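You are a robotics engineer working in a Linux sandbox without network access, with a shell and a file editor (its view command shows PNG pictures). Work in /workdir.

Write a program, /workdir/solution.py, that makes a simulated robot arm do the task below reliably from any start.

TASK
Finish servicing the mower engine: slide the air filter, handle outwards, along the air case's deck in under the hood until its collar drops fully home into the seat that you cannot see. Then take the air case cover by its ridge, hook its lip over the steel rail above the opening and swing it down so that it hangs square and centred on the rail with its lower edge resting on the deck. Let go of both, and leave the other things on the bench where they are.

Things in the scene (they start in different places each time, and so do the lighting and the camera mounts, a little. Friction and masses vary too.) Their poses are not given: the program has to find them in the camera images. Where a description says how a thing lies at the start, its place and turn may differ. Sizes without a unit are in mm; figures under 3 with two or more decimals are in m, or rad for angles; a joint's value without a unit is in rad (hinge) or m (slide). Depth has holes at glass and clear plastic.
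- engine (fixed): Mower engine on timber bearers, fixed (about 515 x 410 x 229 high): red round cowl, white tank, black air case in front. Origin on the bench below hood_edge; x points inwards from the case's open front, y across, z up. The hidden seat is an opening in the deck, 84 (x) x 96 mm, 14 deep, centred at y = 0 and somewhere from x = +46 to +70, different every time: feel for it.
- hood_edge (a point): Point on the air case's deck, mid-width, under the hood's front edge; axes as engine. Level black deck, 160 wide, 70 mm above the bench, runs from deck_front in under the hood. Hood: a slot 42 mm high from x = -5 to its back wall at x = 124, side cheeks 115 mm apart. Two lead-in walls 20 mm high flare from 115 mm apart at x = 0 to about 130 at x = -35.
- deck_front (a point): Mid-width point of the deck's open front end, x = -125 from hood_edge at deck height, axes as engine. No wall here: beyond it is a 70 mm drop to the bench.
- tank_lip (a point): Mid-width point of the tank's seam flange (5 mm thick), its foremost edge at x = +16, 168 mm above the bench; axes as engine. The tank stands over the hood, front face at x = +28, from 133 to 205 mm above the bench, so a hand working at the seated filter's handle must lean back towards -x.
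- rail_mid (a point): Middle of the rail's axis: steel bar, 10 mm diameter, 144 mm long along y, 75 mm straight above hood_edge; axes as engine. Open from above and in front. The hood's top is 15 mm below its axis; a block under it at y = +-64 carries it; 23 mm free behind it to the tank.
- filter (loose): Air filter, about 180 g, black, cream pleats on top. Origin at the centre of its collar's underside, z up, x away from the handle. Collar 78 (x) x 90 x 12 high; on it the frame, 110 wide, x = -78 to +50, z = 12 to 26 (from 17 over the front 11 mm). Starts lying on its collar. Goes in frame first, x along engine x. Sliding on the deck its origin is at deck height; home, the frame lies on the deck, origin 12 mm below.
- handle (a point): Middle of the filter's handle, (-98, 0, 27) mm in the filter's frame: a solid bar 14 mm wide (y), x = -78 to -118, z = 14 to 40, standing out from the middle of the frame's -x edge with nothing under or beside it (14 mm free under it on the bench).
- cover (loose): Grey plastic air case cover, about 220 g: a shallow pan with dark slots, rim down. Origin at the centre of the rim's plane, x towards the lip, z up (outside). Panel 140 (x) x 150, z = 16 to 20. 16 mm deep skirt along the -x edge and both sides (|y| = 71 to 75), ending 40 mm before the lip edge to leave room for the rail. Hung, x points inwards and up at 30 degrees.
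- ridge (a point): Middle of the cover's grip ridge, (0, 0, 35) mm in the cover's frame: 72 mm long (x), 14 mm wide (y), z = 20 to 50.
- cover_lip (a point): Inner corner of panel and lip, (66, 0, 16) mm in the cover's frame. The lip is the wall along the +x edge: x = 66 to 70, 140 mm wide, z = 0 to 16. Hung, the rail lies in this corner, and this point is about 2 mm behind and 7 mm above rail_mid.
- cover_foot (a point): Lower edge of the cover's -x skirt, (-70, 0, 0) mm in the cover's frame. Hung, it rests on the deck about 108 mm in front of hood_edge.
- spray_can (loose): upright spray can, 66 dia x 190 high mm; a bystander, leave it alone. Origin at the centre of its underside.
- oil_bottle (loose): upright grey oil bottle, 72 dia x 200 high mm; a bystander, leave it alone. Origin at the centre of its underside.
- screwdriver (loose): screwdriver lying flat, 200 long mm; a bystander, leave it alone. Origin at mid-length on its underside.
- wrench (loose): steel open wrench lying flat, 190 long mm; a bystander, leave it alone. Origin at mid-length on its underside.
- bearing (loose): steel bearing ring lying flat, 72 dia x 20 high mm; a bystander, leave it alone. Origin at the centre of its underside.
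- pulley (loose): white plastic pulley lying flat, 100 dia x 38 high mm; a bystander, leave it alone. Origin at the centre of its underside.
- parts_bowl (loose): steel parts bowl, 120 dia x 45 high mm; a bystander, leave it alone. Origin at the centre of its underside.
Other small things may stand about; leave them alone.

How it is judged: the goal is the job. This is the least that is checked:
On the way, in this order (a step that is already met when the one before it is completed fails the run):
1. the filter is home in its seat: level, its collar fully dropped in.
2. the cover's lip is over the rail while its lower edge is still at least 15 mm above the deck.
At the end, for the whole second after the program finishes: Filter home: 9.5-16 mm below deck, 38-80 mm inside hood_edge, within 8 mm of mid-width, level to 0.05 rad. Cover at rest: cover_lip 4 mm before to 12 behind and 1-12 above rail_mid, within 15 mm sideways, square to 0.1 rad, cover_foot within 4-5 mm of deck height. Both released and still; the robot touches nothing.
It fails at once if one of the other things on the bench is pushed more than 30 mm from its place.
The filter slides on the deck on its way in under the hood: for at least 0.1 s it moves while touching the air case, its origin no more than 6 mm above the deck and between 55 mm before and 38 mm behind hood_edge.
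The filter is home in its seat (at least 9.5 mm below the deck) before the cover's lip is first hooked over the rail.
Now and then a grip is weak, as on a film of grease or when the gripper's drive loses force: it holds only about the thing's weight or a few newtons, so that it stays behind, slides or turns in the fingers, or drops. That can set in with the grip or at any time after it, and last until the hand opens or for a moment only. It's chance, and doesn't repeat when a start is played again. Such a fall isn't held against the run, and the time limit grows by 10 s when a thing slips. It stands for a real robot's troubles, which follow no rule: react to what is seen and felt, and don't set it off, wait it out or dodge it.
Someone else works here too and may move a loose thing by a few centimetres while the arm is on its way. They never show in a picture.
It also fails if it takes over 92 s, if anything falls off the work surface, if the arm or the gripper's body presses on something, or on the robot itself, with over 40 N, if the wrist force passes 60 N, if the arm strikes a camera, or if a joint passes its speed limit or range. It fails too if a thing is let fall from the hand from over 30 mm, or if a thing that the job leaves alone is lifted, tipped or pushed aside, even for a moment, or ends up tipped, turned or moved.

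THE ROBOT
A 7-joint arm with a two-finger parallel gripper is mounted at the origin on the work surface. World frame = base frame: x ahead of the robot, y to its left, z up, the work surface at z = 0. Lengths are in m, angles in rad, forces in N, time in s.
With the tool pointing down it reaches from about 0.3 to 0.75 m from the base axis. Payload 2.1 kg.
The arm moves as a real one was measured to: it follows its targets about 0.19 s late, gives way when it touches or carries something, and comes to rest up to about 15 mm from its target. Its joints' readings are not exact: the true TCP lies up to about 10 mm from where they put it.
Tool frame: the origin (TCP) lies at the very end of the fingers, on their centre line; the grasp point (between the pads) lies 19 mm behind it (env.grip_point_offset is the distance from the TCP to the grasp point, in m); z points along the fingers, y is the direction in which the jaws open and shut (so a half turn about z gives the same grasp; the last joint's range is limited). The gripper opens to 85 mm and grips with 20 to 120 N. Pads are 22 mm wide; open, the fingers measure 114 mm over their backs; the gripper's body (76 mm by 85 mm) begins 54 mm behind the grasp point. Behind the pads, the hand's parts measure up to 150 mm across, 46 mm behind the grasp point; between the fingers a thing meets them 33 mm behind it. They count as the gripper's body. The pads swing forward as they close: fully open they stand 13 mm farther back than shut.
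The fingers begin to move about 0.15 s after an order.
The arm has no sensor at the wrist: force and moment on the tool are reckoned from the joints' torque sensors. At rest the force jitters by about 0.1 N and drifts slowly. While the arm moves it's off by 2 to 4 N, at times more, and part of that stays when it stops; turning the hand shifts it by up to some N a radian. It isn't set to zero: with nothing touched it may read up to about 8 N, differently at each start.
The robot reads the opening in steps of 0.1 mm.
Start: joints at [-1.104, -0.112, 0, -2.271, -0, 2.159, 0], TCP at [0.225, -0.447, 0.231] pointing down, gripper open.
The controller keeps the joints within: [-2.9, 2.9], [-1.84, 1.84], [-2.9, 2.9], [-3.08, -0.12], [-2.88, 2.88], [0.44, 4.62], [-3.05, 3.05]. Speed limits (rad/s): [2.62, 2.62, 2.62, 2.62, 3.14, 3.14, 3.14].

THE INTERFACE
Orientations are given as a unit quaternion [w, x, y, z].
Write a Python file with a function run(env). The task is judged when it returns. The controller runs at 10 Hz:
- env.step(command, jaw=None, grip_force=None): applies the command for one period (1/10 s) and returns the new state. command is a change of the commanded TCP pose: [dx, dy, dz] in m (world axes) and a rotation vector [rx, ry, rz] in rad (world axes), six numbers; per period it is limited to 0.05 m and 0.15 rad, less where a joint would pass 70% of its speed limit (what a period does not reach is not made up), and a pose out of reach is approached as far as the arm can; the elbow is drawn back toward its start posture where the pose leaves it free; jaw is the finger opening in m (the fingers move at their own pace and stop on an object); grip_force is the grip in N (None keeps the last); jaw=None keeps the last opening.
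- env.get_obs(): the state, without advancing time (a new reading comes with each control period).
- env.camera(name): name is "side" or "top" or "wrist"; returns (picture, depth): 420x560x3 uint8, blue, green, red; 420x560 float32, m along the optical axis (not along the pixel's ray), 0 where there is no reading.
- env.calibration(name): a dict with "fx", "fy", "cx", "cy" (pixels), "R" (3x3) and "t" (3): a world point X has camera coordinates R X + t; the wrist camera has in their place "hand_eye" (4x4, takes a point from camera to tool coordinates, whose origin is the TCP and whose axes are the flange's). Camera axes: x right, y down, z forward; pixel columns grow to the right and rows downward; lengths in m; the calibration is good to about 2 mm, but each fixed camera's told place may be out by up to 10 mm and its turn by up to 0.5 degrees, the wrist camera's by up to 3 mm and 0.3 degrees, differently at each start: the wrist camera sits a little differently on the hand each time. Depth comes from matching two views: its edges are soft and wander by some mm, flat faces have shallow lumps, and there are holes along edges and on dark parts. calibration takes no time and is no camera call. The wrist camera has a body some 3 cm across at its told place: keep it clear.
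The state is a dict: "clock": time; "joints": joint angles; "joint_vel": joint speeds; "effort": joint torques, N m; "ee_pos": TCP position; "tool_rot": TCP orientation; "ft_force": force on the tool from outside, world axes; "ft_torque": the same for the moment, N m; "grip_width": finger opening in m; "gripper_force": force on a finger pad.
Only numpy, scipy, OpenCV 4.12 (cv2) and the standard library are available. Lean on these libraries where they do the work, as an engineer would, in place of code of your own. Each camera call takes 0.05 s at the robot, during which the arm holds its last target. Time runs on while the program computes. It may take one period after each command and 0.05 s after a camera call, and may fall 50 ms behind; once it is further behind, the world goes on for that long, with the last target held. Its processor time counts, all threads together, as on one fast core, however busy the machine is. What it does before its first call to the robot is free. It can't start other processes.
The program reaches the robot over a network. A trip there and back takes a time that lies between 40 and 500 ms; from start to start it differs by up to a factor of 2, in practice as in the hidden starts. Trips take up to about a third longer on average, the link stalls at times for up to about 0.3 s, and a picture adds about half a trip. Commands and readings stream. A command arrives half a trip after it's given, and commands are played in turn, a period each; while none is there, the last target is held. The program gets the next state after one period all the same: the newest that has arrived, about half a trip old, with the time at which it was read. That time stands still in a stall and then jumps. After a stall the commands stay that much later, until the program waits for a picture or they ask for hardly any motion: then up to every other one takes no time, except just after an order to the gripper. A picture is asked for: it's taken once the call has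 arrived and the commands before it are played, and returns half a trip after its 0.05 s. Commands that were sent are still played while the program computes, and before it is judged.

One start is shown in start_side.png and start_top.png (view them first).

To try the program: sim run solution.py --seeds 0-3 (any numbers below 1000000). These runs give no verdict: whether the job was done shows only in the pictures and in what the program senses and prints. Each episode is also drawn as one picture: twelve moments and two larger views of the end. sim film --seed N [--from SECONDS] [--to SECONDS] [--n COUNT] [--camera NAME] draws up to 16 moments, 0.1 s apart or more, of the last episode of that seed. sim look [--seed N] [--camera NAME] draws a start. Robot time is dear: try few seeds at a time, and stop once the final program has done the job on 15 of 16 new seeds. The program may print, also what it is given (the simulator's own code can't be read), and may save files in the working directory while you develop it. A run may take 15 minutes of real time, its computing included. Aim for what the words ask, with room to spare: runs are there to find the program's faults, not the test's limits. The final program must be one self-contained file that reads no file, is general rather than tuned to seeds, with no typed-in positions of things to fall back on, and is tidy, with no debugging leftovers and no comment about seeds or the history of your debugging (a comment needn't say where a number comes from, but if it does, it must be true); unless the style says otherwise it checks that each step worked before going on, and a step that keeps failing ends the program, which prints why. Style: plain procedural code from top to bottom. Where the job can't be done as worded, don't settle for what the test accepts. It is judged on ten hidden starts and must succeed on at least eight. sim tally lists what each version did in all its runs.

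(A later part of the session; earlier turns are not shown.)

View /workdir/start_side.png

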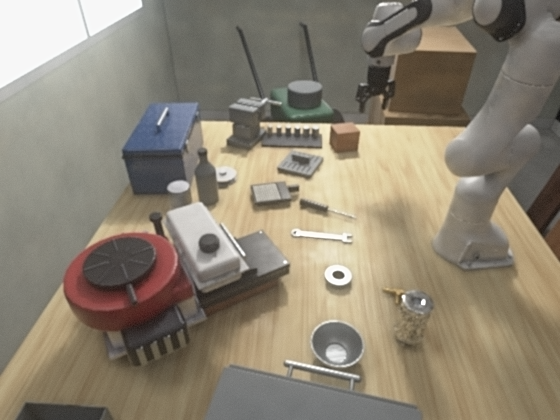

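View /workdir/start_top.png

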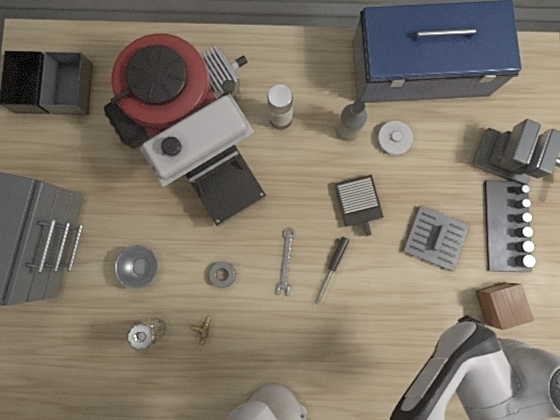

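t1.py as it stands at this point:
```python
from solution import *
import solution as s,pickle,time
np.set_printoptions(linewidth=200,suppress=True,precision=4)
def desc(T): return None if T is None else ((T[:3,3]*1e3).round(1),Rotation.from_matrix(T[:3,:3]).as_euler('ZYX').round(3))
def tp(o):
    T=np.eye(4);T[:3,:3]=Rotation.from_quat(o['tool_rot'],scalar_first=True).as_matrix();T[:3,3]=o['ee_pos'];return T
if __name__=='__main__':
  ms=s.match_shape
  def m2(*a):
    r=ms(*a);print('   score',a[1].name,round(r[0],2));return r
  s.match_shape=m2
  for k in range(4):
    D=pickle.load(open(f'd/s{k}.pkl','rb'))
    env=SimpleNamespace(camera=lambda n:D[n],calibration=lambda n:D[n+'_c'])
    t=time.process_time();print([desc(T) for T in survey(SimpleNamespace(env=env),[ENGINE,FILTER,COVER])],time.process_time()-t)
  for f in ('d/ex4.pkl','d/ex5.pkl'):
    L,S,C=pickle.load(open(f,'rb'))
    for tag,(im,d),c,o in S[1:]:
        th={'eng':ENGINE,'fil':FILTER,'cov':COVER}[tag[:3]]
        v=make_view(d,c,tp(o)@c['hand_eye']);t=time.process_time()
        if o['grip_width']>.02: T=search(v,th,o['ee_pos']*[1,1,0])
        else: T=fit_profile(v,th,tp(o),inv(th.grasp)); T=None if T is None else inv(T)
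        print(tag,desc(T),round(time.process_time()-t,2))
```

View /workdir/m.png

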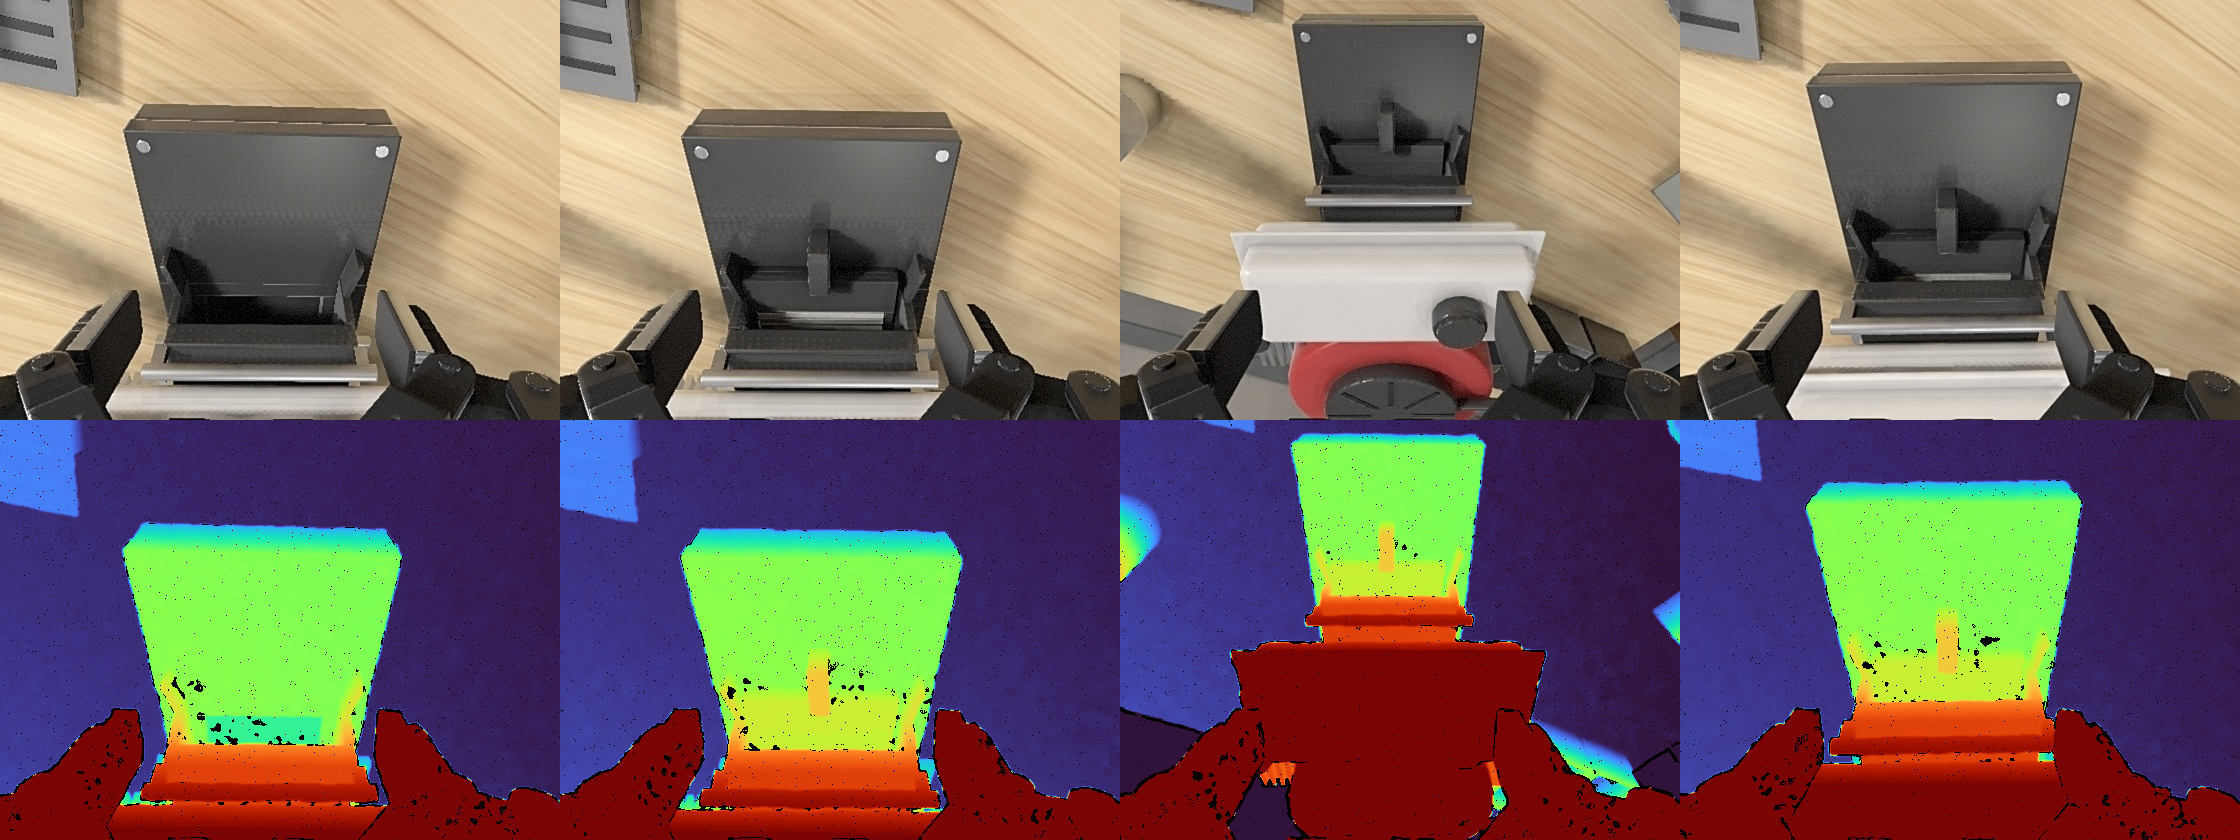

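```bash
cd /workdir; cat > sysid.py <<'E'
from t1 import *
np.set_printoptions(linewidth=220,suppress=True,precision=4)
DH=[(0,.333,0),(0,0,-1),(0,.316,1),(.0825,0,1),(-.0825,.384,-1),(0,0,1),(.088,0,1)]
def fk(q):
    T=np.eye(4);F=[]
    for (a,d,al),t in zip(DH,q):
        A=np.eye(4);A[:3,:3]=Rotation.from_euler('XZ',[al*np.pi/2,t]).as_matrix();A[:3,3]=np.array([a,0,0])+A[:3,2]*d
        T=T@A;F.append(T)
    return F
def jac(q,p):
    return np.array([np.r_[np.cross(T[:3,2],p-T[:3,3]),T[:3,2]] for T in fk(q)]).T
def load(f):
    D=pickle.load(open(f,'rb'));L=D[0];out=[]
    if 'ex' in f:
        for p,q,o in L:
            T=np.eye(4);T[:3,:3]=Rotation.from_quat(q).as_matrix();T[:3,3]=p;out.append((T,o,''))
    else:
        T=tp(D[1][0][5])
        for tag,c,k,o,*_ in L: T=shifted(T,c);out.append((T,o,tag))
    return out
if __name__=='__main__':
  import sys
  R=[load(f) for f in sys.argv[1:]]
  o=R[0][100][1];print(inv(fk(o['joints'])[-1])@tp(o))
  for w in (.001,.002,.004,.008):
    X=[];Y=[]
    for r in R:
        z=np.zeros(7)
        for i in range(6,len(r)):
            T,o,tag=r[i];dq=o['joints']-r[i-1][1]['joints']
            z=np.sign(dq)+(z-np.sign(dq))*np.exp(-abs(dq)/w)
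            still=max(norm(difference(T,r[i-k][0])[:3]) for k in range(1,6))<.003
            if not still or tag in('seat_filter','let_go','hook_cover') or norm(o['ft_force']-r[0][1]['ft_force'])>4.5 or abs(dq).max()>.002: continue
            J=jac(o['joints'],o['ee_pos']);W=np.array([1,1,1,.3,.3,.3])
            X.append(W[:,None]*J*z);Y.append(W*difference(T,tp(o)))
    X=np.vstack(X);Y=np.concatenate(Y);b=np.linalg.lstsq(X,Y,rcond=None)[0]
    print(w,len(Y)//6,b,Y.reshape(-1,6).std(0)*1e3,(Y-X@b).reshape(-1,6).std(0)*1e3)
  # in motion
  for w in (.001,.003):
    X=[];Y=[]
    for r in R:
        z=np.zeros(7)
        for i in range(6,len(r)-1):
            T,o,tag=r[i];dq=o['joints']-r[i-1][1]['joints']
            z=np.sign(dq)+(z-np.sign(dq))*np.exp(-abs(dq)/w)
            if tag in('seat_filter','let_go','hook_cover') or norm(o['ft_force']-r[0][1]['ft_force'])>4.5 or abs(o['clock']-r[i-5][1]['clock']-.5)>.03: continue
            J=jac(o['joints'],o['ee_pos']);W=np.array([1,1,1,.3,.3,.3])
            X.append(W[:,None]*np.c_[J*z,np.array([difference(r[i-k][0],r[i-k-1][0]) for k in range(6)]).T]);Y.append(W*difference(T,tp(o)))
    X=np.vstack(X);Y=np.concatenate(Y);b=np.linalg.lstsq(X,Y,rcond=None)[0]
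    print(w,len(Y)//6,b,Y.reshape(-1,6).std(0)*1e3,(Y-X@b).reshape(-1,6).std(0)*1e3)
E
python3 sysid.py d/ex4.pkl d/ex5.pkl d/r6.pkl
```

```text
[[ 1.     -0.      0.      0.    ]
 [ 0.      1.     -0.     -0.    ]
 [-0.      0.      1.      0.2804]
 [ 0.      0.      0.      1.    ]]
0.001 34 [ 0.0003  0.0009 -0.0007  0.0006  0.0105  0.0106  0.0168] [3.63   1.9121 3.1717 2.9533 1.6614 2.3433] [3.0122 1.0908 3.1687 1.1987 0.7253 1.2105]
0.002 34 [ 0.0007  0.0008 -0.0003  0.0008  0.0107  0.0107  0.0169] [3.63   1.9121 3.1717 2.9533 1.6614 2.3433] [3.0678 1.147  3.1052 1.208  0.7325 1.2298]
0.004 34 [0.0011 0.0007 0.0003 0.0007 0.0109 0.0107 0.0171] [3.63   1.9121 3.1717 2.9533 1.6614 2.3433] [3.1146 1.2041 3.066  1.1953 0.7384 1.2544]
0.008 34 [0.0012 0.0006 0.0003 0.0005 0.0109 0.0107 0.017 ] [3.63   1.9121 3.1717 2.9533 1.6614 2.3433] [3.1197 1.2257 3.0905 1.2073 0.7145 1.2654]
0.001 630 [-0.002   0.0043 -0.002   0.0059  0.0085  0.0089  0.016   1.037   0.7424  0.6498  0.2427 -0.0524  0.0152] [20.4484 24.4507 14.5715  4.6968  7.928  27.2536] [6.2589 5.4017 5.3615 2.4678 2.7746 5.1768]
0.003 630 [-0.0023  0.0042 -0.0024  0.0059  0.0081  0.009   0.0157  1.0393  0.7532  0.6407  0.2334 -0.0293  0.0085] [20.4484 24.4507 14.5715  4.6968  7.928  27.2536] [6.3129 5.4004 5.3206 2.494  2.7908 5.202 ]
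```

```bash
cd /workdir; cat > s2.py <<'E'
from sysid import *
import sys
r=load(sys.argv[1]);t0,t1=map(float,sys.argv[2:4])
rows=[]
for T,o,tag in r:
    if not t0<o['clock']<t1: continue
    q=o['joints'].copy()
    for k in range(3):
        F=fk(q)[-1]@pose(z=.2804);q=q+np.linalg.pinv(jac(q,F[:3,3]))@difference(T,F)
    rows.append((o['clock'],q,o['joints']))
t=np.array([a[0] for a in rows]);qc=np.array([a[1] for a in rows]);qm=np.array([a[2] for a in rows])
ims=[]
for j in (0,1,3,5):
    im=np.full((330,1800,3),255,np.uint8);u=(t-t0)/(t1-t0)*1800
    for k in range(-3,4): cv2.line(im,(0,165+k*50),(1800,165+k*50),(0,0,0) if k==0 else (220,220,220))
    cv2.polylines(im,[np.c_[u,165-(qc-qm)[:,j]*5000].astype(np.int32)],False,(0,0,255),1,cv2.LINE_AA)
    cv2.polylines(im,[np.c_[u,165-np.gradient(qm[:,j],t)*1500].astype(np.int32)],False,(255,0,0),1,cv2.LINE_AA)
    cv2.polylines(im,[np.c_[u,165-np.gradient(qc[:,j],t)*1500].astype(np.int32)],False,(0,160,0),1,cv2.LINE_AA)
    ims.append(im)
cv2.imwrite('m.png',np.vstack(ims))
E
python3 s2.py d/r6.pkl 8 26
```

View /workdir/m.png

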